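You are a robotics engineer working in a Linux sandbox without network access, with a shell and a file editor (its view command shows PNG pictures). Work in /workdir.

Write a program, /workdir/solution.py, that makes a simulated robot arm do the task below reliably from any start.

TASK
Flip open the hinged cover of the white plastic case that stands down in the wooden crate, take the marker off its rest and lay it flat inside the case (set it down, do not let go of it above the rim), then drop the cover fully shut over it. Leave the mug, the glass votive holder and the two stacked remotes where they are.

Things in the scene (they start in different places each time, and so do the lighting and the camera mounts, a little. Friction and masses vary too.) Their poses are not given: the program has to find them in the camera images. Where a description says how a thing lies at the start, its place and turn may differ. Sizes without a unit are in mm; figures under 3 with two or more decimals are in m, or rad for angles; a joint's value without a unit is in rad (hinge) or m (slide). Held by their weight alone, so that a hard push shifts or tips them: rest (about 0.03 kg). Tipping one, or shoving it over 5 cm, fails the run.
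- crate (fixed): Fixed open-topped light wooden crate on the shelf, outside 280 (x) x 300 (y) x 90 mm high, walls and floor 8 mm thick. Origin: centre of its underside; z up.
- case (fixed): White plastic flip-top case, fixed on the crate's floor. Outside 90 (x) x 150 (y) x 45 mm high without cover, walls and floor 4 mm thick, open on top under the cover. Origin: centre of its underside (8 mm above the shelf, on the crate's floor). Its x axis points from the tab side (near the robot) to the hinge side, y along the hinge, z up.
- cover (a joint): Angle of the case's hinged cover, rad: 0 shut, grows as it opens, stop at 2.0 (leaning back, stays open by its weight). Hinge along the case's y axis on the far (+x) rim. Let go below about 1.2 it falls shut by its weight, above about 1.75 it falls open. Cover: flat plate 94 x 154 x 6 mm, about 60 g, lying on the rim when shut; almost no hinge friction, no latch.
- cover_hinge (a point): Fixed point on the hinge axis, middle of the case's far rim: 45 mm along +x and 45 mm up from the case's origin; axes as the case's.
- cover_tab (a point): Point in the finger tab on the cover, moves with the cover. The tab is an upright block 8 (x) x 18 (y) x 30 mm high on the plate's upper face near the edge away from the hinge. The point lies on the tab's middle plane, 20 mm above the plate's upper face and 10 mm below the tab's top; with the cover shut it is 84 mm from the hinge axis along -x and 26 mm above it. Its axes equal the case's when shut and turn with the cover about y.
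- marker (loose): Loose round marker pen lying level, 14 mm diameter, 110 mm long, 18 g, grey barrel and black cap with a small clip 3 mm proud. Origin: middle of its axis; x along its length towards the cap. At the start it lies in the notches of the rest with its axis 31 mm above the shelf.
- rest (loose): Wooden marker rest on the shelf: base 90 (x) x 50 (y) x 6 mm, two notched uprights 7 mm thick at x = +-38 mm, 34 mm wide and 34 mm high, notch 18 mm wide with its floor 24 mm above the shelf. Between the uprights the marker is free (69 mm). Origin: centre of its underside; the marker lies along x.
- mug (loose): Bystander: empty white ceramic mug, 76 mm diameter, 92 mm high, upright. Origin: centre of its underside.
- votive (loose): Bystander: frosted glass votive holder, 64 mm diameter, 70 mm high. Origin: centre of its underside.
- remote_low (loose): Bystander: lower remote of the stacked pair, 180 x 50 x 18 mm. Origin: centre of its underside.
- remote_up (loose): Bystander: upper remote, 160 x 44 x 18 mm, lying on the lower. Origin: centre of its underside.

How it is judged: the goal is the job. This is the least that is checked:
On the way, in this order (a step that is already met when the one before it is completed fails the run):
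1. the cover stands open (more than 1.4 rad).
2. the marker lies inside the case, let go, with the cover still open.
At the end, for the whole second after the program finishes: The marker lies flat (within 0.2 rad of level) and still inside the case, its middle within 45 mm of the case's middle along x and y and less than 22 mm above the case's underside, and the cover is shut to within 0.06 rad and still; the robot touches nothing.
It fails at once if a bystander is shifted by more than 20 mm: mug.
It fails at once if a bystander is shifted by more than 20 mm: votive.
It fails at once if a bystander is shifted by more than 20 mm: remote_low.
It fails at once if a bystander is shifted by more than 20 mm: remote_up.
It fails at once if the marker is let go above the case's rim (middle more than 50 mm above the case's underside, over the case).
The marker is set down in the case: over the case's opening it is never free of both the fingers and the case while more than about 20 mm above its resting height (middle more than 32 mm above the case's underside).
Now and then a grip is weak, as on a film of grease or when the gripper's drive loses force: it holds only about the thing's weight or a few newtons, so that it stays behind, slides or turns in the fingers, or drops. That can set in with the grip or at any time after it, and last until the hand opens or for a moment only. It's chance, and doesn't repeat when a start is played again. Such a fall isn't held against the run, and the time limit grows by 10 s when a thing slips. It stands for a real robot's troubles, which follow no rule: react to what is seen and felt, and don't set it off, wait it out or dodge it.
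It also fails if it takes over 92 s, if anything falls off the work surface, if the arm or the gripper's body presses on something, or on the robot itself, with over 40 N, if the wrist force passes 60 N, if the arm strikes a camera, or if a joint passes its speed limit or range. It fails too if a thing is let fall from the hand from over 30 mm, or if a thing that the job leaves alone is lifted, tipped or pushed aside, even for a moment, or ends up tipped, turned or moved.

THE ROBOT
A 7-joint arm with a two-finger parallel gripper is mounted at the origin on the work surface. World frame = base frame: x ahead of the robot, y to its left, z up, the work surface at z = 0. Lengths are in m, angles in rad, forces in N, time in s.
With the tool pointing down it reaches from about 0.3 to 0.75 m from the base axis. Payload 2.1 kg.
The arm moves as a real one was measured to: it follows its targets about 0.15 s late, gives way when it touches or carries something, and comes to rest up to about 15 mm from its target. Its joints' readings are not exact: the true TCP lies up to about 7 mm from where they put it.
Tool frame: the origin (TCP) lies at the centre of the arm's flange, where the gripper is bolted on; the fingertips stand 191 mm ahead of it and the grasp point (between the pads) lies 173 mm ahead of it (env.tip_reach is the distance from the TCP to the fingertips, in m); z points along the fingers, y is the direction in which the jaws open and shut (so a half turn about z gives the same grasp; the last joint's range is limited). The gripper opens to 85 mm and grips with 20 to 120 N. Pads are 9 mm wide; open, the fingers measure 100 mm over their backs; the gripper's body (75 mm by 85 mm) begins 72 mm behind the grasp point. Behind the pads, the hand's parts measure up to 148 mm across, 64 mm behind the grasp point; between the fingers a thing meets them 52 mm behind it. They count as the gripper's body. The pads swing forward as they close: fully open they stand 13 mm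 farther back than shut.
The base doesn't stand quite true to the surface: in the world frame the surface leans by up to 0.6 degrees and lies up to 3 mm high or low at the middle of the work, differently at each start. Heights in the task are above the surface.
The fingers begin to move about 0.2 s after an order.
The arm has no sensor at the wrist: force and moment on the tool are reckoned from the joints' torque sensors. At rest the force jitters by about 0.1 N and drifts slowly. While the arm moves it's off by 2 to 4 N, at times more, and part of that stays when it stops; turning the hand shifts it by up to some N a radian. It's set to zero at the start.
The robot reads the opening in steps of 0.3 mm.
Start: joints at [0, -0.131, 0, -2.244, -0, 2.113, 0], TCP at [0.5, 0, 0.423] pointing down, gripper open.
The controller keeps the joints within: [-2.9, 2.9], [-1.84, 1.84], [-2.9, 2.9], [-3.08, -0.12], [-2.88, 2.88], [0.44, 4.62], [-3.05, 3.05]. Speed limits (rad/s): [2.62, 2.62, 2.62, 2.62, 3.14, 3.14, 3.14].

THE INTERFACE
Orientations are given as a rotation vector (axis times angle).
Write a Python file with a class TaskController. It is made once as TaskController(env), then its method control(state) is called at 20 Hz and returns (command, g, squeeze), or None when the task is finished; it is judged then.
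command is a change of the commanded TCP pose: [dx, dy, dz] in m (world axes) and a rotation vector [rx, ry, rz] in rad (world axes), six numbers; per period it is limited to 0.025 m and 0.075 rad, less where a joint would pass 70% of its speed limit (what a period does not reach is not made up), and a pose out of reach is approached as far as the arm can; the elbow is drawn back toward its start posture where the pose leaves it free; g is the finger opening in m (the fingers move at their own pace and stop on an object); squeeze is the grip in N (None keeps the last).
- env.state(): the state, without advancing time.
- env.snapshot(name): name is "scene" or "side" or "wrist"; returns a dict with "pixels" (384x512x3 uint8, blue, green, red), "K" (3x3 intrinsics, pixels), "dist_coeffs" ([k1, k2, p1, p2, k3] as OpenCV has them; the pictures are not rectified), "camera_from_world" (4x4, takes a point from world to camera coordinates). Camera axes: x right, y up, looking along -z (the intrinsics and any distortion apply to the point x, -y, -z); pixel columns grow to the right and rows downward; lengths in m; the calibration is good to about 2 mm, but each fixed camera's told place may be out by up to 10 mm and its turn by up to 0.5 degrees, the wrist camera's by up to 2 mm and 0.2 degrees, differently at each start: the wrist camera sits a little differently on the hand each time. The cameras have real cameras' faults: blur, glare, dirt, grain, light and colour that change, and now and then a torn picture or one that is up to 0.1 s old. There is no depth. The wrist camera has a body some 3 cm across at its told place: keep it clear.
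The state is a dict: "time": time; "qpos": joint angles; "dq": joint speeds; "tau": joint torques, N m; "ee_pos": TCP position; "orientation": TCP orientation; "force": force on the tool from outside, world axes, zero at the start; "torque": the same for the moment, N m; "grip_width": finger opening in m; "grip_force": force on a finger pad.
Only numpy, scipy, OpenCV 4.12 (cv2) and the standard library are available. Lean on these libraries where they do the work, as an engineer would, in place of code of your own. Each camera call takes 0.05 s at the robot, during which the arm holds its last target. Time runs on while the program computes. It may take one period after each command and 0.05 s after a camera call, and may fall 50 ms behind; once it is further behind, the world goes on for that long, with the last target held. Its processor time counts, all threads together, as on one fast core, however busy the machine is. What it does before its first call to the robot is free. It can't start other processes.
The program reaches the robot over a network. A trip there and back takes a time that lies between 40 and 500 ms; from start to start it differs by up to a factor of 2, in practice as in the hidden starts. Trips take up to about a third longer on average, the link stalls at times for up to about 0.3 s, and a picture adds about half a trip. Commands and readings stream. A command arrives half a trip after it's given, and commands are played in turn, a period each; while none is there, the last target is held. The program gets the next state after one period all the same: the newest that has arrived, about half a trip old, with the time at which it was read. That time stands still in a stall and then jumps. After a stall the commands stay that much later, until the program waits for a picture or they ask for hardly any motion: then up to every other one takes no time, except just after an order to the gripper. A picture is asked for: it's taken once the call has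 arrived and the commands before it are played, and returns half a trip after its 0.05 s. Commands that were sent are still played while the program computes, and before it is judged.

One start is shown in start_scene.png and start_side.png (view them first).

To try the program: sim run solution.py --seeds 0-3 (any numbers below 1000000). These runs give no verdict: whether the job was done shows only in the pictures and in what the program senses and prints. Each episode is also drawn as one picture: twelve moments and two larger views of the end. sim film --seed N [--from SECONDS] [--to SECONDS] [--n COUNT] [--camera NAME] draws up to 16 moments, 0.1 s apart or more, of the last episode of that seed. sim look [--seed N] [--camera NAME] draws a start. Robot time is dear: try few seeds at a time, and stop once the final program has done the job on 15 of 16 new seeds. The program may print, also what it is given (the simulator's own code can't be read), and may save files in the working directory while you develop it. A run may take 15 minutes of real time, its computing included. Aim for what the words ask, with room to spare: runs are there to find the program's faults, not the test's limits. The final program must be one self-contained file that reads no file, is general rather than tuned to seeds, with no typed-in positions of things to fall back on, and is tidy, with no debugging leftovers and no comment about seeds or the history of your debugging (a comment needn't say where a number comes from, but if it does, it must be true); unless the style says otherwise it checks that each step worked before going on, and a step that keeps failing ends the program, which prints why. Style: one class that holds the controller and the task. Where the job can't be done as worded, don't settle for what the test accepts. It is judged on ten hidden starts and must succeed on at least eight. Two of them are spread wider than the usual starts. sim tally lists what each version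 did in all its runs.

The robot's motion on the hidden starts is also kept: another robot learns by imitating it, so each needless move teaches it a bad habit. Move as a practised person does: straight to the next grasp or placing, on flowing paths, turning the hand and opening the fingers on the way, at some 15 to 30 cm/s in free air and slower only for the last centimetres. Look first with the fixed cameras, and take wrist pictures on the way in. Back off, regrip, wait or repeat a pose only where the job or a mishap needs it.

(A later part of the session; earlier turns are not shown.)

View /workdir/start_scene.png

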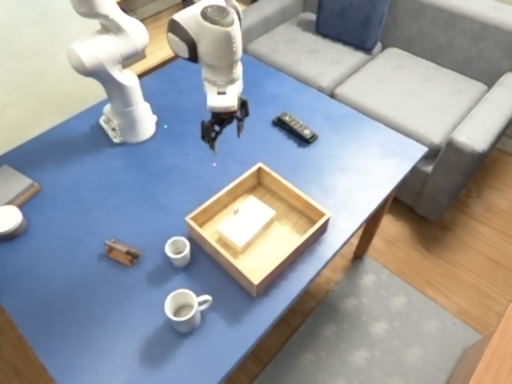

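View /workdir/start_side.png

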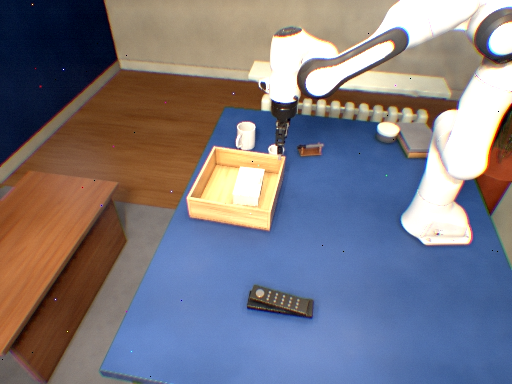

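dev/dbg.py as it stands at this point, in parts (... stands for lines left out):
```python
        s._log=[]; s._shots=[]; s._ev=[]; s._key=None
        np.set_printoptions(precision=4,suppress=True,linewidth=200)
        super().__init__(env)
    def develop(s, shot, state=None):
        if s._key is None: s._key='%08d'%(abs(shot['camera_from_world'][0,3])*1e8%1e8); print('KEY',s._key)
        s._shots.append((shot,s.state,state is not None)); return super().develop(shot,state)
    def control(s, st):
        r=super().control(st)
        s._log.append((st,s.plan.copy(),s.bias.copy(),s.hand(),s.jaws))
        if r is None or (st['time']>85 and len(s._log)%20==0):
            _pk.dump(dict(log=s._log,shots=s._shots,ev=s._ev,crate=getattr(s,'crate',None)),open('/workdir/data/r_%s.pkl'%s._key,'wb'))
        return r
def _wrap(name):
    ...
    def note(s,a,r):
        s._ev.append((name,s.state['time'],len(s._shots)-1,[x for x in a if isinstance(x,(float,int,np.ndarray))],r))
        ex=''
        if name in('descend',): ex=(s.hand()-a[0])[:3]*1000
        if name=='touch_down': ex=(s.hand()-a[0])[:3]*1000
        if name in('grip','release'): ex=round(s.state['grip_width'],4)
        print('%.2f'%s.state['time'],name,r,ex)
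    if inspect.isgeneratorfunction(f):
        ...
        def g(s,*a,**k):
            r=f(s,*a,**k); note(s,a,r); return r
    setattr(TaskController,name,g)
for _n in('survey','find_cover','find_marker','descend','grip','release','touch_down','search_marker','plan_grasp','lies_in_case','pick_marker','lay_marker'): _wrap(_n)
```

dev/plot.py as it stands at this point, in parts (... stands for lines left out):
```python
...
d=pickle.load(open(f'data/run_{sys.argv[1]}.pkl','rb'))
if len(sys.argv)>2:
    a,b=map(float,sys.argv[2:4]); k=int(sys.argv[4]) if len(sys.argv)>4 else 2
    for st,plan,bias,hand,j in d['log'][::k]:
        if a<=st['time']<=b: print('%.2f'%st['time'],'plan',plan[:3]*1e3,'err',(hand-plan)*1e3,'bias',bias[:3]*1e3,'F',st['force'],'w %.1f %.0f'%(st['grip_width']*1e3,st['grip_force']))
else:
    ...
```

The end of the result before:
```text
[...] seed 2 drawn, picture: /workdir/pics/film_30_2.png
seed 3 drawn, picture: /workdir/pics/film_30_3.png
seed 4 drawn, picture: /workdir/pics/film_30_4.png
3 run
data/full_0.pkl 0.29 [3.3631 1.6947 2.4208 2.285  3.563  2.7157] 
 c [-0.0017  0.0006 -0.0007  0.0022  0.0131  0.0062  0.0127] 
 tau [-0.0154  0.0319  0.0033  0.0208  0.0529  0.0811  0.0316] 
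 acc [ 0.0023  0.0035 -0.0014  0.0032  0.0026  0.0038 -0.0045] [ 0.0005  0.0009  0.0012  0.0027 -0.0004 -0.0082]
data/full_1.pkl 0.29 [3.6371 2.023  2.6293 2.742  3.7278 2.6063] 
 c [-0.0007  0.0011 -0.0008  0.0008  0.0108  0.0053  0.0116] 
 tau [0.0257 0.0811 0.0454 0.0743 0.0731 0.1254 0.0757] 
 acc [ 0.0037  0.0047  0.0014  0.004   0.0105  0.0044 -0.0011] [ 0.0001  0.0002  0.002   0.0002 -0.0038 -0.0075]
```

```bash
cd /workdir; for s in 2 3 4; do cp data/run_$s.pkl data/probe_$s.pkl; done; cat > dev/probe4.py <<'E'

def _task(s):
    s.survey()
    for z,yaw in ((0.26,0),(0.125,0),(0.125,-1.57),(0.26,-1.57),(0.26,1.57),(0.125,1.57)):
        s.move(np.r_[(place(s.case,[0,0,0])+turn(s.case[3]+yaw)@[0.02,0,0])[:2],z,s.case[3]+yaw,0,0])
        yield from s.finish(0.4)
        yield from s.sight_cover()
    s.jaws=0.0
    p=np.r_[place(s.case,[0.0,0,0]),s.goal[3],0,0]
    s.move(p+0.012*UP); yield from s.finish(0.3)
    s.free=False
    s.shift(-0.022*UP,1.2); f0=s.state['force'][2]
    yield from s.finish(0.3)
    print('touch',s.hand()[2],s.state['force'][2]-f0)
    s.shift(0.02*UP); yield from s.finish()
TaskController.task=_task
E
dev/run.sh 5-7 dev/probe4.py;  for s in 5 6 7; do cp data/run_$s.pkl data/probe_$s.pkl; done
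```

```text
seed 5: ran (16.92 s, 0.05 s of it while the program computed)
  peaks (forces smoothed over 0.04 s; joint_speed as a share of its limit): {'wrist_N': 11.18, 'joint_speed': 0.43}
  printed:
    KEY 42903209
    0.47 survey None 
    1.98 find_cover [ 0.5026  0.1737  0.0546 -0.2811] 
    3.47 find_cover [ 0.4996  0.1762  0.0543 -0.2772] 
    5.85 find_cover [ 0.5005  0.1773  0.0546 -0.278 ] 
    7.22 find_cover [ 0.5035  0.1746  0.0547 -0.2814] 
    11.38 find_cover [ 0.504   0.1729  0.0546 -0.2822] 
    12.78 find_cover [ 0.5008  0.1754  0.0545 -0.276 ] 
    touch 0.05922472947597743 11.078109528441598
seed 6: ran (16.87 s, 0.05 s of it while the program computed)
  peaks (forces smoothed over 0.04 s; joint_speed as a share of its limit): {'wrist_N': 8.61, 'joint_speed': 0.42}
  printed:
    KEY 43248989
    0.29 survey None 
    1.90 find_cover [ 0.6224 -0.0259  0.0582 -0.1063] 
    3.29 find_cover [ 0.62   -0.0228  0.058  -0.1066] 
    5.61 find_cover [ 0.6189 -0.0229  0.0591 -0.1066] 
    6.99 find_cover [ 0.6203 -0.0263  0.0587 -0.1102] 
    11.14 find_cover [ 0.6223 -0.0243  0.058  -0.1085] 
    12.61 find_cover [ 0.6201 -0.021   0.0579 -0.1075] 
    touch 0.06080213319671679 9.732082765372995
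seed 7: ran (17.25 s, 0.06 s of it while the program computed)
  peaks (forces smoothed over 0.04 s; joint_speed as a share of its limit): {'wrist_N': 9.49, 'joint_speed': 0.42}
  printed:
    KEY 43268916
    0.29 survey None 
    2.30 find_cover [0.522  0.2307 0.0586 0.0908] 
    3.72 find_cover [0.5182 0.2328 0.0586 0.0958] 
    6.05 find_cover [0.5161 0.2333 0.0589 0.0952] 
    7.44 find_cover [0.5194 0.2308 0.0589 0.091 ] 
    11.75 find_cover [0.5222 0.2334 0.0585 0.0934] 
    13.20 find_cover [0.5191 0.2353 0.0584 0.0964] 
    touch 0.06182282782217799 10.448327113859287
seed 5 drawn, picture: /workdir/pics/film_33_5.png
seed 6 drawn, picture: /workdir/pics/film_33_6.png
seed 7 drawn, picture: /workdir/pics/film_33_7.png
3 run
```

```bash
cd /workdir; cat > dev/fit2.py <<'E'
import sys; sys.path.insert(0,'dev')
from fit import *
from scipy.signal import lfilter
W=np.array([1,1,1,.15,.15,.15])
def load(f):
    L=pickle.load(open(f,'rb'))['log']
    t=np.array([l[0]['time'] for l in L]);clock=t.copy()
    for i in range(1,len(t)): clock[i]=max(clock[i-1]+.05,t[i])
    cmd=np.array([l[1]+l[2] for l in L]);q=np.array([l[0]['qpos'] for l in L]);dq=np.array([l[0]['dq'] for l in L]);w=np.array([l[0]['grip_width'] for l in L])
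    JJ=[jac(x) for x in q]; J=np.array([j[0] for j in JJ])
    H=np.array([np.r_[j[1],(Rotation.from_rotvec(l[0]['orientation'])*DOWN.inv()).as_euler('ZYX')] for j,l in zip(JJ,L)])
    gap=np.convolve(np.abs(np.diff(t,prepend=0)-.05)>.045,np.ones(5))[:len(t)]>0
    ok=~gap&~((w>.015)&(w<.019))&(H[:,2]>.02)&(w>.002)
    return t,clock,cmd,q,dq,J,H,ok
def build(d,dl,pre):
    t,clock,cmd,q,dq,J,H,ok=d
    s=np.zeros_like(q)
    for i in range(1,len(t)): s[i]=np.clip(s[i-1]+(q[i]-q[i-1])/pre,-1,1)
    ddq=np.gradient(dq,axis=0)/.05
    c=np.array([np.interp(t-dl,clock,cmd[:,k]) for k in range(6)]).T
    e=np.c_[(c-H)[:,:3],(Rotation.from_euler('ZYX',c[:,3:])*Rotation.from_euler('ZYX',H[:,3:]).inv()).as_rotvec()]*W
    v=np.einsum('nij,nj->ni',J,dq)*W
    P=np.eye(6)-v[:,:,None]*v[:,None,:]/((v**2).sum(1)+.03**2)[:,None,None]
    X=np.concatenate([J*s[:,None],J*dq[:,None],J*ddq[:,None],J],2)*W[:,None]
    return (P@X)[ok].reshape(-1,28),(P@e[...,None])[ok].ravel()
if __name__=='__main__':
  Ds=[load(f) for f in sys.argv[1:]]
  for pre in (.0005,.002,.006):
    dls=[.25]*len(Ds)
    for it in range(3):
        B=[build(d,dl,pre) for d,dl in zip(Ds,dls)];X=np.vstack([b[0] for b in B]);y=np.concatenate([b[1] for b in B])
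        p=np.linalg.solve(X.T@X+1e-3*np.eye(28),X.T@y)
        g=np.arange(.1,.4,.02)
        dls=[g[np.argmin([np.std((lambda b:b[1]-b[0]@p)(build(d,dl,pre))) for dl in g])] for d in Ds]
    print(pre,np.round(dls,2),'raw',y.reshape(-1,6).std(0)*1e3,'res',(y-X@p).reshape(-1,6).std(0)*1e3);print(p.reshape(4,7))
    for cols in (list(range(7)),list(range(14))):
        pp=np.linalg.lstsq(X[:,cols],y,rcond=None)[0];print('  only',len(cols),pp,(y-X[:,cols]@pp).reshape(-1,6).std(0)*1e3)
  for b in [build(d,dl,.002) for d,dl in zip(Ds,dls)]: print(np.linalg.solve(b[0].T@b[0]+1e-3*np.eye(28),b[0].T@b[1])[:7])
E
python3 dev/fit2.py data/full_*.pkl data/probe_*.pkl
```

```text
0.0005 [0.32 0.38 0.28 0.32 0.32 0.3  0.32 0.32] raw [4.695  2.4565 2.0734 1.5088 2.7121 2.8987] res [2.1309 1.4991 1.3413 1.1678 1.7173 1.1561]
[[ 0.0008  0.0013 -0.0003  0.0018  0.0072  0.0057  0.0139]
 [-0.0021  0.072   0.0222  0.0644  0.1354  0.113   0.0453]
 [ 0.0021  0.0046  0.0009  0.0022 -0.0007  0.0024 -0.0044]
 [ 0.0003 -0.0031 -0.0006  0.0011  0.0006 -0.0027  0.006 ]]
  only 7 [-0.0027 -0.0015 -0.0032  0.0008  0.0082  0.0113  0.0155] [3.4097 2.1365 2.3216 1.2195 1.828  1.6026]
  only 14 [ 0.0007 -0.0006 -0.0002  0.0018  0.0069  0.0068  0.0131  0.006   0.0859  0.0351  0.0736  0.1659  0.1246  0.0607] [2.168  1.5816 1.828  1.1918 1.7705 1.4003]
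0.002 [0.34 0.4  0.28 0.32 0.32 0.3  0.32 0.32] raw [4.695  2.4565 2.0734 1.5088 2.7121 2.8987] res [2.146  1.5095 1.3736 1.1757 1.7174 1.2517]
[[ 0.0006  0.0012 -0.0007  0.0017  0.0072  0.0056  0.0133]
 [ 0.0053  0.0784  0.0299  0.0713  0.1434  0.1192  0.0526]
 [ 0.0022  0.0047  0.0007  0.0024  0.0019  0.0027 -0.0042]
 [ 0.0007 -0.0031 -0.0012  0.0011  0.0007 -0.0026  0.0053]]
  only 7 [-0.0032 -0.0019 -0.0037  0.0004  0.0082  0.011   0.0153] [3.4115 2.1783 2.3024 1.2264 1.8272 1.6015]
  only 14 [ 0.0004 -0.0009 -0.0005  0.0015  0.0069  0.0066  0.0129  0.0109  0.0902  0.04    0.0783  0.1716  0.1286  0.0644] [2.2039 1.5863 1.8291 1.1985 1.7809 1.458 ]
0.006 [0.34 0.4  0.28 0.32 0.32 0.3  0.32 0.32] raw [4.695  2.4565 2.0734 1.5088 2.7121 2.8987] res [2.1771 1.4703 1.4182 1.1347 1.7128 1.3408]
[[ 0.0001  0.0012 -0.001   0.0016  0.0085  0.0058  0.0124]
 [ 0.0093  0.0804  0.0311  0.0736  0.135   0.1209  0.0557]
 [ 0.0023  0.0048  0.0001  0.0025  0.0042  0.003  -0.004 ]
 [-0.0014 -0.0032  0.001   0.0011 -0.0003 -0.0026  0.0053]]
  only 7 [-0.0044 -0.0027 -0.0047 -0.0004  0.0092  0.0103  0.0144] [3.4216 2.1382 2.2415 1.1764 1.8494 1.5971]
  only 14 [-0.0002 -0.0017 -0.0009  0.0008  0.0082  0.0062  0.0124  0.0114  0.0891  0.0358  0.0768  0.1598  0.1261  0.0618] [2.2709 1.5266 1.8104 1.1677 1.7977 1.5204]
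[-0.0031  0.0014 -0.0024  0.0036  0.0132  0.0063  0.014 ]
[ 0.0003  0.0009 -0.0005  0.0011  0.0119  0.0052  0.0132]
[-0.0007  0.0007 -0.0026  0.0026  0.0062  0.0135  0.0168]
[-0.0029  0.0024 -0.0026  0.0014  0.0094  0.0099  0.0088]
[ 0.0001 -0.0001  0.     -0.0003 -0.0009 -0.0001  0.0195]
[ 0.0013  0.0012 -0.0015  0.0007  0.0008  0.0031  0.0173]
[-0.0003  0.0018  0.      0.0019  0.0138  0.0036  0.0136]
[0.0025 0.0014 0.0001 0.0008 0.0087 0.0036 0.02  ]
```

```bash
cd /workdir; python3 - <<'E'
s=open('solution.py').read()
vis=s[s.index('    @staticmethod\n    def project('):s.index('    def find_cover(')]
head='''"""Open the case's cover, lay the marker in the case, and shut the cover again.

The fixed cameras give rough places; a wrist picture on the way in gives each grasp. The cover is
swung by its tab, pinched from the sides so that it pivots between the pads of an upright hand.

Poses of things are [x, y, z, yaw], the marker's with a pitch added. Poses of the hand are
[x, y, z, yaw, pitch, roll] of the point between the fingertips, with all angles zero when the hand
points straight down as at the start.
"""
from itertools import product
from types import SimpleNamespace

import cv2
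import numpy as np
from scipy.ndimage import gaussian_filter1d, map_coordinates
from scipy.optimize import least_squares
from scipy.spatial.transform import Rotation

PERIOD = 0.05
DOWN = Rotation.from_rotvec([np.pi, 0, 0])
UP = np.array([0, 0, 1.0, 0, 0, 0])

# The things. Pairs are half sizes along x and y; heights are above the work surface.
CRATE, CRATE_TOP, CRATE_WALL = np.array([0.140, 0.150]), 0.090, 0.008
CASE, CASE_TOP, CASE_FLOOR, CASE_WALL = np.array([0.045, 0.075]), 0.053, 0.012, 0.004
COVER, COVER_TOP, COVER_STOP = np.array([0.047, 0.077]), 0.059, 2.0
HINGE = np.array([0.045, 0, CASE_TOP - COVER_TOP])    # from the middle of the shut cover's top
TAB, TAB_WIDTH = np.array([-0.084, 0, 0.026]), 0.018  # from the hinge
MARKER_HALF, MARKER_RADIUS, MARKER_ON_REST = 0.055, 0.007, 0.031

# The arm: link length, offset and twist per joint, and faults measured in trial moves.
LINKS = np.array([[0, 0, 0, 0.0825, -0.0825, 0, 0.088], [0.333, 0, 0.316, 0, 0.384, 0, 0],
                  np.array([0, -1, 1, 1, -1, 1, 1]) * np.pi / 2]).T
JOINT_DRAG = np.array([0.0007, 0.0012, 0.0, 0.0017, 0.007, 0.0057, 0.0135])  # rad lost to friction
JOINT_LAG = np.array([-0.06, 0.01, -0.04, 0.0, 0.07, 0.05, -0.015])          # s behind the others
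WRIST_LEAN = np.array([0.0245, 0.015, 0.0])  # true turn of the hand against its reading, x radial
CAMERA_SETBACK = 0.0034                      # the wrist camera sees things this much too far down

# One finger's outline: height above the tip, inner and outer side beyond the pad's face, half depth.
FINGER = np.array([[0.000, 0.000, 0.008, 0.005],
                   [0.036, 0.000, 0.012, 0.008],
                   [0.052, -0.004, 0.022, 0.012],
                   [0.072, -0.008, 0.034, 0.015]])

SPEED, TURN_RATE = 0.30, 1.35           # peak values in free air
TAB_DEPTH, MARKER_DEPTH = 0.010, 0.008  # how far the tips reach past the point they grip
WIDE_JAWS, TAB_JAWS, CASE_JAWS = 0.085, 0.040, 0.026
OPEN_ANGLE, DROP_ANGLE = 1.93, 0.16     # where the cover is let go
OVER_WALLS, OVER_COVER = 0.125, 0.165   # heights of the tips that clear the crate, the open cover
TRIES = 4


'''
helpers=s[s.index('def turn('):s.index('class TaskController')]
body='''class TaskController:
    def __init__(self, env):
        cv2.setNumThreads(1)
        self.env = env
        self.state = env.state()
        self.clock = self.state["time"]
        self.plan = self.hand()       # where the hand should be now
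        self.goal = self.plan.copy()  # where it will be once the running moves are over
        self.moves = []
        self.bias = np.zeros(6)       # added to the plan to cancel the arm's standing error
        self.free = True              # the bias is learnt only while the hand touches nothing
        self.drag = np.zeros(7)       # which way each joint last moved, from -1 to 1
        self.aims = [(self.clock - 1, self.plan.copy())]
        self.target = self.plan.copy()
        self.jaws, self.squeeze = WIDE_JAWS, 20.0
        self.crate = self.case = self.marker = self.rest = None
        self.steps = self.task()

    def control(self, state):
        self.state = state
        self.clock = max(self.clock + PERIOD, state["time"])
        try:
            next(self.steps)
        except StopIteration:
            return None
        except RuntimeError as why:
            print(f"Stopped: {why}.")
            return None
        return self.next_command(), self.jaws, self.squeeze

    # ------------------------------------------------------------------ the task

    def task(self):
        self.survey()
        yield from self.open_cover()
        yield from self.stow_marker()
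        yield from self.shut_cover()
        print("Done: the marker lies in the shut case.")

    def open_cover(self):
        self.travel(self.over_tab(), overlap=0.3)
        yield from self.finish(0.15)
        view, self.case = yield from self.sight(lambda view: self.find_cover(view, self.case))
        if self.case is None:
            raise RuntimeError("the cover is not to be seen from the wrist")
        self.crate = self.find_crate(view)
        for _ in range(TRIES):
            if (yield from self.swing_cover(0.0, OPEN_ANGLE)):
                return
            print("The tab slipped while the cover was being opened.")
            if (yield from self.cover_is_open(self.over_hinge())):
                return
        raise RuntimeError("the cover could not be opened")

    def stow_marker(self):
        for _ in range(TRIES + 1):
            along = yield from self.pick_marker()
            laid = along is not None and (yield from self.lay_marker(along))
            if laid:
                self.shift((OVER_COVER - self.goal[2]) * UP)
                yield from self.finish(0.05)
                _, marker = yield from self.sight(self.find_marker_in_case)
                if marker is not None:
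                    return
            print("The marker is not seen in the case." if laid else "The marker slipped from the fingers.")
            self.marker = yield from self.search_marker()
            if self.lies_in_case(self.marker):
                return
        raise RuntimeError("the marker could not be laid in the case")

    def shut_cover(self):
        for _ in range(TRIES):
            held = yield from self.swing_cover(COVER_STOP, DROP_ANGLE)
            if not held:
                print("The tab slipped while the cover was being shut.")
            if not (yield from self.cover_is_open(self.over_tab() if held else self.over_hinge())):
                return
        raise RuntimeError("the cover could not be shut")

    def tab_pose(self, angle):
        """The hand's pose that pinches the tab's sides at an angle of the cover."""
        point = place(self.case, HINGE + Rotation.from_rotvec([0, angle, 0]).apply(TAB))
        lean = -np.clip((np.hypot(*point[:2]) - 0.71) * 4, 0, 0.25)  # gains reach far from the base
        return np.r_[point - [0, 0, TAB_DEPTH], self.case[3], lean, 0]

    def over_tab(self):
        return np.r_[place(self.case, [-0.025, 0, 0.07]), self.case[3], 0, 0]

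    def over_hinge(self):
        return np.r_[place(self.case, [0.04, 0, OVER_COVER - COVER_TOP]), self.case[3], 0, 0]

    def swing_cover(self, start, end):
        """Take the tab at one angle of the cover and let it go at another. True if it held all the way."""
        grasp = self.tab_pose(start)
        self.jaws = TAB_JAWS
        self.travel(grasp, OVER_COVER if start > 0 else 0.0, fall_speed=0.15)
        held = (yield from self.arrive()) and (yield from self.grip(TAB_WIDTH, 20.0))
        if held:
            self.follow(lambda s: self.tab_pose(start + s * (end - start)) - grasp, 1.6)
            held = yield from self.finish(0.1, lambda: self.holds(TAB_WIDTH))
        if held:
            held = yield from self.release(TAB_JAWS, TAB_WIDTH)
        self.free = True
        return held

    def cover_is_open(self, outlook):
        """Rise to the outlook and see whether the cover stands open (True) or lies shut (False)."""
        self.travel(outlook)
        yield from self.finish(-0.3)
        self.jaws = WIDE_JAWS
        yield from self.finish(0.45)
        _, is_open = yield from self.sight(self.judge_cover)
        if is_open is None:
            raise RuntimeError("the cover is seen neither shut nor open")
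        return is_open

    def pick_marker(self):
        """Grip the marker. Gives how far its middle lies along the hand's x from the pads, or None."""
        for _ in range(2):
            spot = self.marker[:3]
            height = OVER_COVER if np.linalg.norm((spot - self.case[:3])[:2]) < 0.18 and self.rest is not None else 0.105
            self.travel(np.r_[spot[:2], height, nearest_half_turn(self.marker[3], self.goal[3]), 0, 0], OVER_COVER)
            yield from self.finish(-0.9)
            self.jaws = 0.06
            yield from self.finish(0.15)
            _, marker = yield from self.sight(lambda view: self.find_marker(view, self.marker, 0.045, 0.36))
            if marker is not None:
                break
            self.marker = yield from self.search_marker()
        else:
            raise RuntimeError("the marker is not to be seen from close by")
        self.marker = marker
        if self.rest is None:
            self.rest = marker[:4] - [0, 0, MARKER_ON_REST, 0]
        grasp, self.jaws, along, on_floor = self.plan_grasp(marker)
        if on_floor:
            there = yield from self.touch_down(grasp, 0.0)
        else:
            self.travel(grasp, fall_speed=0.15)
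            there = yield from self.arrive()
        if there and (yield from self.grip(2 * MARKER_RADIUS, 30.0)):
            return along
        self.free = True
        return None

    def lay_marker(self, along):
        """Carry the marker over, set it on the case's floor and let go. False if it is lost on the way."""
        def held():
            return self.holds(2 * MARKER_RADIUS)
        yaw = nearest_half_turn(self.case[3] + np.pi / 2, self.goal[3])
        middle = place(self.case, [-0.003, 0, CASE_FLOOR - COVER_TOP])
        past_cover = ((self.goal[:3] - middle) @ turn(self.case[3]))[0] > 0.02
        self.free = True
        down = yield from self.touch_down(np.r_[middle - turn(yaw)[:, 0] * along, yaw, 0, 0],
                                          OVER_COVER if past_cover else OVER_WALLS, held)
        if not held():
            self.free = True
            return False
        if not down:
            raise RuntimeError("something keeps the marker from the case's floor")
        yield from self.release(CASE_JAWS, 2 * MARKER_RADIUS)
        self.free = True
        return True

    def search_marker(self):
        """Look for a stray marker from above: here first, then over the case and the rest."""
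        rest = self.marker if self.rest is None else self.rest
        outlooks = [(self.goal[:2], 0.18), (self.case[:2], 0.26), ((self.case[:2] + rest[:2]) / 2, 0.30),
                    (rest[:2], 0.26), (rest[:2] + [0.12, 0], 0.26)]
        for i, (xy, height) in enumerate(outlooks):
            self.travel(np.r_[xy, height, 0.0 if i else self.goal[3], 0, 0])
            yield from self.finish(-0.4)
            self.jaws = WIDE_JAWS
            yield from self.finish(0.35)
            view = self.look("wrist")
            for level, reach in ((0.02, 0.2), (0.045, 0.12)):
                marker = self.find_marker(view, np.r_[xy, self.case[2] - COVER_TOP + level, 0, 0], reach, np.pi / 2)
                if marker is not None:
                    return marker
        raise RuntimeError("the marker is nowhere to be seen")

    def lies_in_case(self, marker):
        ends = (self.marker_axis(marker, [-MARKER_HALF, MARKER_HALF]) - self.case[:3]) @ turn(self.case[3])
        return bool((np.abs(ends[:, :2]) < CASE).all() and (ends[:, 2] + COVER_TOP < CASE_FLOOR + 0.018).all())

    # ------------------------------------------------------------------ shapes and clearance

    @staticmethod
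    def marker_axis(marker, distances):
        return marker[:3] + np.outer(distances, Rotation.from_euler("ZY", marker[3:5]).apply([1, 0, 0]))

    @staticmethod
    def hand_parts(width):
        """The corners of convex pieces that make up the hand, z up from the tips of the shut fingers."""
        back = 0.013 * (width / WIDE_JAWS) ** 3
        rings = [[[x, width / 2 + y, z + back] for x in (-depth, depth) for y in (inner, outer)]
                 for z, inner, outer, depth in FINGER]
        rings.append([[x, y, 0.112] for x in (-0.018, 0.018) for y in (0.0, 0.064 + 0.1 * width)])
        finger = [np.array(a + b) for a, b in zip(rings, rings[1:])]
        return finger + [part * [1, -1, 1] for part in finger]

    def gap(self, points, floors):
        """Distance of points from the crate, the open case and the rest, and from the floors if asked."""
        def tray(pose, half, wall, bottom, top):
            hx, hy = half
            walls = [((s * (hx - wall), -hy, bottom), (s * hx, hy, top)) for s in (-1, 1)]
            walls += [((-hx, s * (hy - wall), bottom), (hx, s * hy, top)) for s in (-1, 1)]
            floor = [((-hx, -hy, bottom), (hx, hy, bottom + wall))] if floors else []
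            return pose[:3], turn(pose[3]), walls + floor
        solids = [tray(self.crate, CRATE, CRATE_WALL, -CRATE_TOP, 0.0),
                  tray(self.case, CASE, CASE_WALL, CRATE_WALL - COVER_TOP, CASE_TOP - COVER_TOP),
                  (place(self.case, HINGE), turn(self.case[3]) @ Rotation.from_rotvec([0, COVER_STOP, 0]).as_matrix(),
                   [((-0.092, -COVER[1], 0), (0.002, COVER[1], 0.006)), ((-0.088, -0.009, 0), (-0.080, 0.009, 0.036))])]
        if self.rest is not None:
            uprights = [((x - 0.0035, y0, 0), (x + 0.0035, y1, top)) for x in (-0.038, 0.038)
                        for y0, y1, top in ((-0.017, -0.009, 0.034), (-0.009, 0.009, 0.024), (0.009, 0.017, 0.034))]
            solids.append((self.rest[:3], turn(self.rest[3]), uprights + [((-0.045, -0.025, 0), (0.045, 0.025, 0.006))]))
        gaps = [points[..., 2] - (self.case[2] - COVER_TOP)] if floors else []
        for origin, R, boxes in solids:
            local = (points - origin) @ R
            for a, b in boxes:
                beyond = np.abs(local - np.add(a, b) / 2) - np.abs(np.subtract(a, b)) / 2
                gaps.append(np.linalg.norm(np.maximum(beyond, 0), axis=-1) + np.minimum(beyond.max(-1), 0))
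        return np.min(gaps, 0)

    def plan_grasp(self, marker):
        """The plainest grasp that leaves room for the hand.

        Gives the hand's pose, the opening, the offset of the marker's middle along the hand's x,
        and whether the tips will meet a floor.
        """
        yaw = nearest_half_turn(marker[3], self.goal[3])
        ahead = np.cos(yaw - marker[3])
        choices = sorted(product((0.032, 0.026, 0.021), (0, 0.1, -0.1, 0.2, -0.2, 0.3, -0.3), (0, 0.012, -0.012, 0.024, -0.024, 0.036, -0.036)),
                         key=lambda c: -40 * c[0] + 4 * abs(c[1]) + 20 * abs(c[2]))
        best = (-np.inf, None)
        for jaws, roll, along in choices:
            grasp = np.r_[self.marker_axis(marker, [-along * ahead])[0], yaw, np.clip(marker[4] * ahead, -0.5, 0.5), roll]
            R = attitude(grasp)
            shell = np.concatenate([np.linspace(part[:4], part[4:], 8) for part in self.hand_parts(jaws)]).reshape(-1, 3)
            shell = np.vstack([shell, block(0.0375, 0.0425, 0.090, 0.130), block(0.0375, 0.0, 0.090, 0.110)])
            shell = R.apply(shell - [0, 0, 0.004]) + grasp[:3]
            room = self.gap(shell + np.outer([0, 0.01, 0.025, 0.05, 0.08], UP[:3])[:, None], floors=False).min()
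            if room > best[0]:
                grasp[:3] -= R.apply([0, 0, MARKER_DEPTH])
                best = (room, (grasp, jaws, along, bool(self.gap(grasp[:3], floors=True) < 0.004)))
            if room > 0.004:
                break
        if best[0] < -0.003:
            raise RuntimeError("the marker lies too close to a wall for the fingers to get round it")
        return best[1]

    # ------------------------------------------------------------------ motion

    def lean(self):
        x, y, _ = self.state["ee_pos"]
        return Rotation.from_rotvec(turn(np.arctan2(y, x)) @ WRIST_LEAN)

    def hand(self):
        """The hand's measured pose."""
        tool = self.lean() * Rotation.from_rotvec(self.state["orientation"])
        tips = self.state["ee_pos"] + tool.apply([0, 0, self.env.tip_reach])
        return np.r_[tips, (tool * DOWN.inv()).as_euler("ZYX")]

    def jacobian(self):
        """The rates of the hand's pose per joint speed."""
        T, frames = np.eye(4), []
        for (a, d, twist), q in zip(LINKS, self.state["qpos"]):
            ct, st, c, s = np.cos(twist), np.sin(twist), np.cos(q), np.sin(q)
            T = T @ [[c, -s, 0, a], [s * ct, c * ct, -st, -d * st], [s * st, c * st, ct, d * ct], [0, 0, 0, 1]]
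            frames.append(T[:3, 2:].T)
        axes, origins = np.transpose(frames, (1, 0, 2))
        hand = self.hand()
        return np.hstack([np.cross(axes, hand[:3] - origins), (axes @ turn(hand[3]))[:, ::-1]]).T

    def next_command(self):
        """Advance the running moves, which add up and so blend into each other, by one period."""
        for move in self.moves:
            move.time += PERIOD
        self.moves = [m for m in self.moves if m.time < m.duration - 1e-9]
        earlier = self.plan
        self.plan = self.goal + sum(m.path(ease(m.time / m.duration)) - m.path(1.0) for m in self.moves)
        if self.free:
            self.learn_bias()
        self.aims = self.aims[-40:] + [(self.clock, self.plan + self.bias)]

        J = self.jacobian()
        joint_step = J.T @ np.linalg.solve(J @ J.T + 1e-4 * np.eye(6), self.plan - earlier)
        self.drag = np.clip(self.drag + np.clip(joint_step / 0.002, -0.5, 0.5), -1, 1)
        lead = J @ (JOINT_DRAG * self.drag + JOINT_LAG * joint_step / PERIOD)

        step = self.plan + self.bias + lead - self.target
        step /= max(1.0, np.linalg.norm(step[:3]) / 0.02, np.linalg.norm(step[3:]) / 0.073)
        before, after = attitude(self.target), attitude(self.target + step)
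        self.target = self.target + step
        flange = [0, 0, self.env.tip_reach]
        return np.r_[step[:3] + after.apply(flange) - before.apply(flange), (after * before.inv()).as_rotvec()]

    def learn_bias(self):
        """Compare the hand with its aim of a lag ago, along the axes on which that aim was steady."""
        times, poses = map(np.array, zip(*self.aims))
        asked = self.state["time"] - np.array([0.45, 0.35, 0.25, 0.12])
        past = poses[np.maximum(np.searchsorted(times, asked) - 1, 0)]
        error = past[1:3].mean(0) - self.hand()
        error[3:] -= np.clip(error[3:], -0.03, 0.03)  # a small standing turn does no harm
        trust = 1 / (1 + (np.ptp(past, axis=0) / np.repeat([0.004, 0.03], 3)) ** 4)
        self.bias += 0.15 * trust * (error - self.bias)
        self.bias[:3] = np.clip(self.bias[:3], -0.02, 0.02)

    def follow(self, path, duration, delay=0.0):
        """Add a move; path(s) is its displacement at progress s from 0 to 1."""
        self.moves.append(SimpleNamespace(path=path, duration=duration, time=-delay))
        self.goal = self.goal + path(1.0)

    @staticmethod
    def time_for(change, speed=SPEED):
        length = np.linalg.norm(change[:3])
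        return max(1.5 * length / speed, 1.5 * np.linalg.norm(change[3:]) / TURN_RATE, 2.3 * np.sqrt(length))

    def shift(self, change, duration=None, delay=0.0):
        self.follow(lambda s: s * change, max(duration or self.time_for(change), PERIOD), delay)

    def time_left(self):
        return max((m.duration - m.time for m in self.moves), default=0.0)

    def travel(self, pose, height=0.0, fall_speed=SPEED, overlap=0.45):
        """Start a rounded path to pose: up to at least height, across, and down.

        The way down starts up to `overlap` seconds before the way across ends, and outlasts it.
        """
        height = max(height, pose[2], self.goal[2])
        rise, fall = (height - self.goal[2]) * UP, (pose[2] - height) * UP
        across = (pose - self.goal) * (1 - UP)
        wait = 0.55 * self.time_for(rise) if rise[2] > 0.005 else 0.0
        arrival, falling = wait + self.time_for(across), self.time_for(fall, fall_speed)
        self.shift(rise)
        self.shift(across, delay=wait)
        self.shift(fall, falling, max(0.0, arrival - min(overlap, 0.7 * falling)))

    def finish(self, extra=0.0, fine=None):
        """Play the moves until `extra` seconds after their end. Halts and gives False if fine() fails."""
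        for _ in range(round((self.time_left() + extra) / PERIOD)):
            if fine and not fine():
                self.halt()
                return False
            yield
        return True

    def halt(self):
        self.moves, self.goal = [], self.plan.copy()

    def unloaded(self):
        """A test that passes while the force on the hand stays near what it is now."""
        start = self.state["force"].copy()
        return lambda: np.linalg.norm(self.state["force"] - start) < 20.0

    def arrive(self):
        """Play the moves and wait until the hand has followed. False if it is held up."""
        if not (yield from self.finish(0.0, self.unloaded())):
            return False
        for waited in range(30):
            error = np.abs((self.hand() - self.goal)[:3] @ turn(self.goal[3]))
            if (error < np.array([0.003, 0.003, 0.003]) * (1 + max(0, waited - 8) / 20)).all():
                return True
            yield
        return False

    def touch_down(self, pose, height, fine=lambda: True):
        """Travel to just over pose and feel the way down to a floor. False if it is not reached."""
        unloaded = self.unloaded()
        self.travel(pose + 0.011 * UP, height, fall_speed=0.2)
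        if not (yield from self.finish(-0.25, lambda: fine() and unloaded())):
            return False
        self.shift(-0.023 * UP, 1.3)
        heights, forces = {}, []
        for _ in range(36):
            yield
            above = self.hand()[2] - pose[2]
            heights[self.state["time"]] = above
            forces.append(self.state["force"][2])
            self.free = above > 0.008
            recent = list(heights.values())[-3:]
            stalled = len(recent) == 3 and recent[0] - recent[-1] < 0.0005
            push = forces[-1] - np.median(forces[:8])
            if not (fine() and unloaded()) or (not self.free and push > (2.5 if stalled else 8.0)):
                break
        self.halt()
        self.shift((pose[2] + above + 0.0005 - self.goal[2]) * UP, 0.15)
        self.free = False
        return bool(fine() and above < 0.010)

    def holds(self, width):
        return -0.008 < self.state["grip_width"] - width < 0.005

    def grip(self, width, squeeze):
        """Close the fingers; True if they come to rest on something of that width."""
        self.jaws, self.squeeze, self.free = 0.0, squeeze, False
        widths = {}
        for _ in range(40):
            yield
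            widths[self.state["time"]] = self.state["grip_width"]
            recent = list(widths.values())[-2:]
            if len(recent) == 2 and np.ptp(recent) < 0.0007 and recent[-1] < width + 0.005:
                break
        return self.holds(width)

    def release(self, jaws, width):
        """Open the fingers; True if they held a thing of that width until then."""
        self.jaws, held = jaws, True
        for _ in range(40):
            yield
            if self.state["grip_width"] > width + 0.002:
                break
            held = held and self.holds(width)
        return held

    # ------------------------------------------------------------------ pictures

    def look(self, camera):
        shot = self.env.snapshot(camera)
        self.state = self.env.state()
        return self.develop(shot, camera == "wrist")

    def sight(self, find):
        """Wrist pictures until find(view) gives something, three at most; the last view and find."""
        for _ in range(3):
            view = self.look("wrist")
            found = find(view)
            if found is not None:
                break
            yield
        return view, found

    def develop(self, shot, on_hand):
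        """An undistorted picture of standard brightness, with its projection and a mask of what counts."""
        K, pixels = np.asarray(shot["K"], float), shot["pixels"]
        image = cv2.undistort(pixels.astype(np.float32), K, np.asarray(shot["dist_coeffs"], float))
        image /= max(np.percentile(pixels[::4, ::4], 99), 8)
        valid = np.zeros(pixels.shape[:2], np.uint8)
        valid[3:-3, 3:-3] = 1
        pose, hand = np.linalg.inv(shot["camera_from_world"]), self.hand()
        if on_hand:
            lean, flange = self.lean().as_matrix(), self.state["ee_pos"]
            pose[:3, :3] = lean @ pose[:3, :3]
            pose[:3, 3] = flange + lean @ (pose[:3, 3] - flange) + attitude(hand).apply([0, 0, CAMERA_SETBACK])
        view = SimpleNamespace(image=image, valid=valid, eye=pose[:3, 3],
                               P=K @ np.diag([1.0, -1, -1]) @ np.linalg.inv(pose)[:3])
        if on_hand:
            for part in self.hand_parts(self.state["grip_width"]) + [block(0.009, 0.04, 0.093, 0.112)]:
                self.hide(valid, view, attitude(hand).apply(part + [0, 0, CAMERA_SETBACK]) + hand[:3])
            view.valid = cv2.erode(valid, np.ones((11, 11), np.uint8))
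        return view

'''
tail='''    def find_cover(self, view, guess):
        """The pose of the middle of the shut cover's top from a wrist picture, or None."""
        white = self.whiteness(view)
        _, pose = self.scan([(view, white, view.valid)], guess[:3], 0.044, 0.09, 0.002,
                            guess[3] + np.arange(-0.16, 0.17, 0.04), self.outline(COVER, 0.006, 0.25))
        corners = block(*COVER, 0, 0)[[0, 2, 6, 4]]
        sides = np.array([[0.96 * a + 0.04 * b, 0.04 * a + 0.96 * b, [0, 0, 0]]
                          for a, b in zip(corners, np.roll(corners, -1, 0))])
        pose, agree = self.fit_edges(view, white, pose, lambda pose: place(pose, sides), [0.01, 0.01, 0.005, 0.1])
        self.info = agree
        return pose if agree.mean() > 0.4 and agree.min() > 0.1 else None

    def find_crate(self, view):
        """The crate's pose made finer with a wrist picture taken over it."""
        centre = np.r_[self.crate[:2], self.case[2] - COVER_TOP + CRATE_TOP]
        return self.scan([(view, self.hue(view), view.valid)], centre, 0.04, 0.16, 0.002,
                         self.crate[3] + np.arange(-0.08, 0.09, 0.02), self.outline(CRATE, 0.006, 0.5))[1]

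    def judge_cover(self, view):
        """True if the cover stands open, False if it lies shut, None if the picture does not tell."""
        face = np.mgrid[-0.085:-0.03:0.005, -0.07:0.071:0.007, 0:1].reshape(3, -1).T
        spots = place(self.case, HINGE + Rotation.from_rotvec([0, COVER_STOP, 0]).apply(face))
        lid = place(self.case, np.mgrid[-0.04:0.041:0.008, -0.07:0.071:0.007, 0:1].reshape(3, -1).T)

        def hues(points):
            pixels = self.project(view, points).T[::-1]
            return map_coordinates(self.hue(view), pixels, order=0)[map_coordinates(view.valid, pixels, order=0) > 0]
        pose = self.find_cover(view, self.case)
        self.info = None if pose is None else pose - self.case
        if pose is not None and np.abs(pose - self.case)[:3].max() < 0.005:
            return False
        seen = hues(spots)
        self.info = self.info, len(seen), np.median(seen) if len(seen) else None, np.median(hues(lid))
        return True if len(seen) > 20 and np.mean(np.abs(seen - np.median(hues(lid))) < 0.25) > 0.7 else None

    @staticmethod
    def marker_score(box):
        """A dark cap and a lighter grey barrel, each unlike what lies to both sides and beyond its end."""
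        def part(x0, x1, *end):
            inside, seen = box(x0, x1, -0.004, 0.004)
            around = [box(x0, x1, 0.008, 0.014), box(x0, x1, -0.014, -0.008)] + [box(*e, -0.004, 0.004) for e in end]
            return inside, seen, [mean - inside for mean, _ in around]
        cap, seen, steps = part(0.026, 0.052, (0.058, 0.064))
        cues = [np.minimum(steps[0][0], steps[1][0]) / 0.5, steps[2][0] / 0.5]
        tint = 0.7 * np.abs(cap[1])
        for span in ((-0.052, -0.030, (-0.064, -0.058)), (-0.030, -0.006), (-0.006, 0.016)):
            barrel, barrel_seen, steps = part(*span)
            unlike = [np.abs(step[0]) / 0.8 + np.abs(step[1]) / 0.4 for step in steps]
            cues += [np.minimum(*unlike[:2]), (barrel[0] - cap[0]) / 0.5] + unlike[2:]
            tint, seen = np.maximum(tint, np.abs(barrel[1])), np.minimum(seen, barrel_seen + 0.3)
        return np.exp(np.log(np.tanh(np.maximum(cues, 0.02))).mean(0) - tint) * seen

    def find_marker(self, view, guess, reach, turning):
        """The marker's pose, within reach and turning of the guess, from a wrist picture; or None."""
        blue, green, red = np.log(view.image + 0.04).transpose(2, 0, 1)
        layer = view, np.dstack([(blue + green + red) / 3, red - blue]), view.valid
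        yaws = guess[3] + np.add.outer([0, np.pi], np.arange(-turning, turning + 0.01, 0.12)).ravel()
        on_rest = self.rest is None
        level = self.case[2] - COVER_TOP + MARKER_ON_REST if on_rest else guess[2]
        score, pose = self.scan([layer], np.r_[guess[:2], level], reach, 0.066, 0.002, yaws, self.marker_score)

        def edges(pose):
            eye = (view.eye - pose[:3]) @ turn(pose[3])
            up = eye * [0, MARKER_RADIUS, MARKER_RADIUS] / np.hypot(*eye[1:])
            axis = np.array([MARKER_HALF, 0, 0])
            side = np.cross(up, [1, 0, 0])
            lines = [[s * side - 0.9 * axis, s * side + 0.9 * axis] for s in (-1, 1)]
            for end in (-axis, axis):
                rim = end + up * (-0.95 if eye[0] / end[0] > 1 else 0.95)  # the end's outermost point
                lines += [[rim - 0.4 * side, rim + 0.4 * side]] * 3
            return place(pose, [line + [np.zeros(3)] for line in lines])
        pose, agree = self.fit_edges(view, np.sqrt(view.image), pose, edges, [0.01, 0.01, 0.003 if on_rest else 0.015, 0.2])
        self.info = score, agree[[0, 1, 2, 5]], pose[2] - level
        if score < 0.3 or agree[:2].mean() < 0.4:
            return None
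        return np.r_[pose, 0] if on_rest else self.resting_pose(view, pose)

    def resting_pose(self, view, pose):
        """Of all poses that look like the given level one, the one best propped up on both halves."""
        rays = place(pose, [[-MARKER_HALF, 0, 0], [MARKER_HALF, 0, 0]]) - view.eye
        levels = np.mgrid[-0.005:0.12:0.0015, -0.005:0.12:0.0015].reshape(2, -1).T
        ends = view.eye + rays * ((levels - view.eye[2]) / rays[:, 2])[..., None]
        misfit = np.abs(np.linalg.norm(ends[:, 1] - ends[:, 0], axis=1) - 2 * MARKER_HALF)
        ends, misfit = ends[misfit < 0.008], misfit[misfit < 0.008]
        if not len(ends):
            return None
        gaps = self.gap(np.linspace(ends[:, 0], ends[:, 1], 22), floors=True) - MARKER_RADIUS
        slope = np.abs(ends[:, 1, 2] - ends[:, 0, 2])
        cost = np.abs(gaps[:11].min(0)) + np.abs(gaps[11:].min(0)) + misfit + 0.1 * slope
        tail, cap = ends[np.argmin(cost)]
        x, y, z = cap - tail
        return np.r_[(tail + cap) / 2, np.arctan2(y, x), -np.arctan2(z, np.hypot(x, y))]

    def find_marker_in_case(self, view):
        guess = np.r_[place(self.case, [0, 0, CASE_FLOOR + MARKER_RADIUS - COVER_TOP]), self.case[3] + np.pi / 2]
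        marker = self.find_marker(view, guess, 0.03, 0.24)
        return marker if marker is not None and self.lies_in_case(marker) else None
'''
vis=vis.replace('''    def warmth(self, view):
        """0 for the blue work surface, 1 for wood, whatever the colour of the light."""
        image = cv2.GaussianBlur(view.image, (0, 0), 1)
        hue = np.log((image[..., 2] + 0.05) / (image[..., 0] + 0.05))
''','''    @staticmethod
    def hue(view):
        image = cv2.GaussianBlur(view.image, (0, 0), 1)
        return np.log((image[..., 2] + 0.05) / (image[..., 0] + 0.05))

    def warmth(self, view):
        """0 for the blue work surface, 1 for wood, whatever the colour of the light."""
        hue = self.hue(view)
''').replace("MARKER_ON_REST, rest[3]]","MARKER_ON_REST, rest[3], 0]").replace("self.scores =","self.info =")
open('solution.py','w').write(head+helpers+body+vis+tail)
d=open('dev/dbg.py').read()
d=d.replace("def develop(s, shot, state=None):","def develop(s, shot, w):").replace("state is not None)); return super().develop(shot,state)","w)); return super().develop(shot,w)")
d=d.replace("if name in('descend',): ex=(s.hand()-a[0])[:3]*1000","if name in('arrive','grip'): ex=((s.hand()-s.goal)[:3]@turn(s.goal[3])*1000).round(1)\n        if name in('survey','find_cover','find_marker','judge_cover'): ex=getattr(s,'info','')")
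d=d.replace("ex=round(s.state['grip_width'],4)","ex=(ex,round(s.state['grip_width'],4))").replace("'descend',","'arrive','judge_cover',").replace("'lies_in_case','pick_marker','lay_marker'","'lies_in_case'")
d=d.replace("s.jaws))","s.jaws,s.target.copy()))").replace("crate=getattr(s,'crate',None)","crate=s.crate,case=s.case,rest=s.rest")
open('dev/dbg.py','w').write(d)
E
sed -i 's/for st,plan,bias,hand,j in/for st,plan,bias,hand,j,*_ in/' dev/plot.py
cat > dev/t3.py <<'E'
import sys,pickle; sys.path.insert(0,'.')
from solution import *
np.set_printoptions(precision=4,suppress=True,linewidth=190)
class Env:
    tip_reach=.1914
    def state(s): return s.st
for f in ('probe_2','probe_5','probe_6','probe_7','full_0','full_1'):
    d=pickle.load(open(f'data/{f}.pkl','rb')); e=Env(); e.st=d['log'][0][0]; c=TaskController(e); print(f)
    for name,t,i,a,r in d['ev']:
        sh,c.state,w=d['shots'][i]
        if name=='find_cover': c.case=c.find_cover(c.develop(sh,True),r); print('  ',c.case,c.info)
        if name=='find_marker':
            for k in (i,i+1):
                sh,c.state,w=d['shots'][k]; print('  m',c.find_marker(c.develop(sh,True),r,.045,.36),c.info)
E
python3 dev/t3.py
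```

```text
probe_2
   [ 0.5988  0.1228  0.0574 -0.3379] [1.  1.  0.7 1. ]
   [ 0.5982  0.1232  0.0581 -0.3341] [1.     1.     0.9167 0.7143]
   [ 0.5983  0.1231  0.0583 -0.3345] [1.     0.625  0.8571 0.625 ]
probe_5
   [ 0.4939  0.1811  0.0574 -0.2835] [1. 1. 1. 1.]
   [ 0.494   0.1813  0.0581 -0.2779] [1. 1. 1. 1.]
   [ 0.4947  0.1824  0.058  -0.2782] [1. 1. 1. 1.]
   [ 0.4949  0.1822  0.0575 -0.2812] [0.9 1.  1.  1. ]
   [ 0.4949  0.1799  0.0583 -0.2809] [1. 1. 1. 1.]
   [ 0.4949  0.1802  0.0584 -0.2747] [0.9333 1.     1.     1.    ]
probe_6
   [ 0.6168 -0.016   0.0613 -0.1102] [1. 1. 1. 1.]
   [ 0.6164 -0.0158  0.0622 -0.1086] [1.     1.     0.7857 1.    ]
   [ 0.6155 -0.0161  0.0622 -0.1069] [1. 1. 1. 1.]
   [ 0.6151 -0.0162  0.0614 -0.1105] [1. 1. 1. 1.]
   [ 0.6165 -0.0145  0.0618 -0.108 ] [1. 1. 1. 1.]
   [ 0.6164 -0.0146  0.0621 -0.1055] [0.8667 1.     1.     1.    ]
probe_7
   [0.5127 0.2372 0.062  0.0888] [1. 1. 1. 1.]
   [0.5122 0.2374 0.0626 0.0948] [1.     1.     0.8571 1.    ]
   [0.5101 0.2379 0.0624 0.0941] [1. 1. 1. 1.]
   [0.5102 0.2375 0.0619 0.0902] [1. 1. 1. 1.]
   [0.5126 0.2396 0.0622 0.0929] [1. 1. 1. 1.]
   [0.5128 0.2394 0.0626 0.0965] [0.8667 1.     1.     1.    ]
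full_0
   [ 0.6094  0.178   0.0643 -0.0162] [1.     0.5    0.4286 0.25  ]
  m [ 0.5526 -0.112   0.0364 -0.4482  0.    ] (np.float32(0.8136692), array([1.    , 0.7778, 1.    , 0.    ]), np.float64(8.799767672854758e-05))
  m [ 0.5439 -0.109   0.0385 -0.4478  0.    ] (np.float32(0.51981246), array([0.7143, 0.7857, 0.    , 0.    ]), np.float64(0.0022565157215619497))
   [ 0.6088  0.1772  0.0629 -0.0173] [1.     1.     0.8462 0.625 ]
full_1
   None [0.9333 0.375  0.7857 0.    ]
Traceback (most recent call last):
  File "/workdir/dev/t3.py", line 14, in <module>
    sh,c.state,w=d['shots'][k]; print('  m',c.find_marker(c.develop(sh,True),r,.045,.36),c.info)
                                            ~~~~~~~~~~~~~^^^^^^^^^^^^^^^^^^^^^^^^^^^^^^^
  File "/workdir/solution.py", line 742, in find_marker
    level = self.case[2] - COVER_TOP + MARKER_ON_REST if on_rest else guess[2]
            ~~~~~~~~~^^^
TypeError: 'NoneType' object is not subscriptable
```

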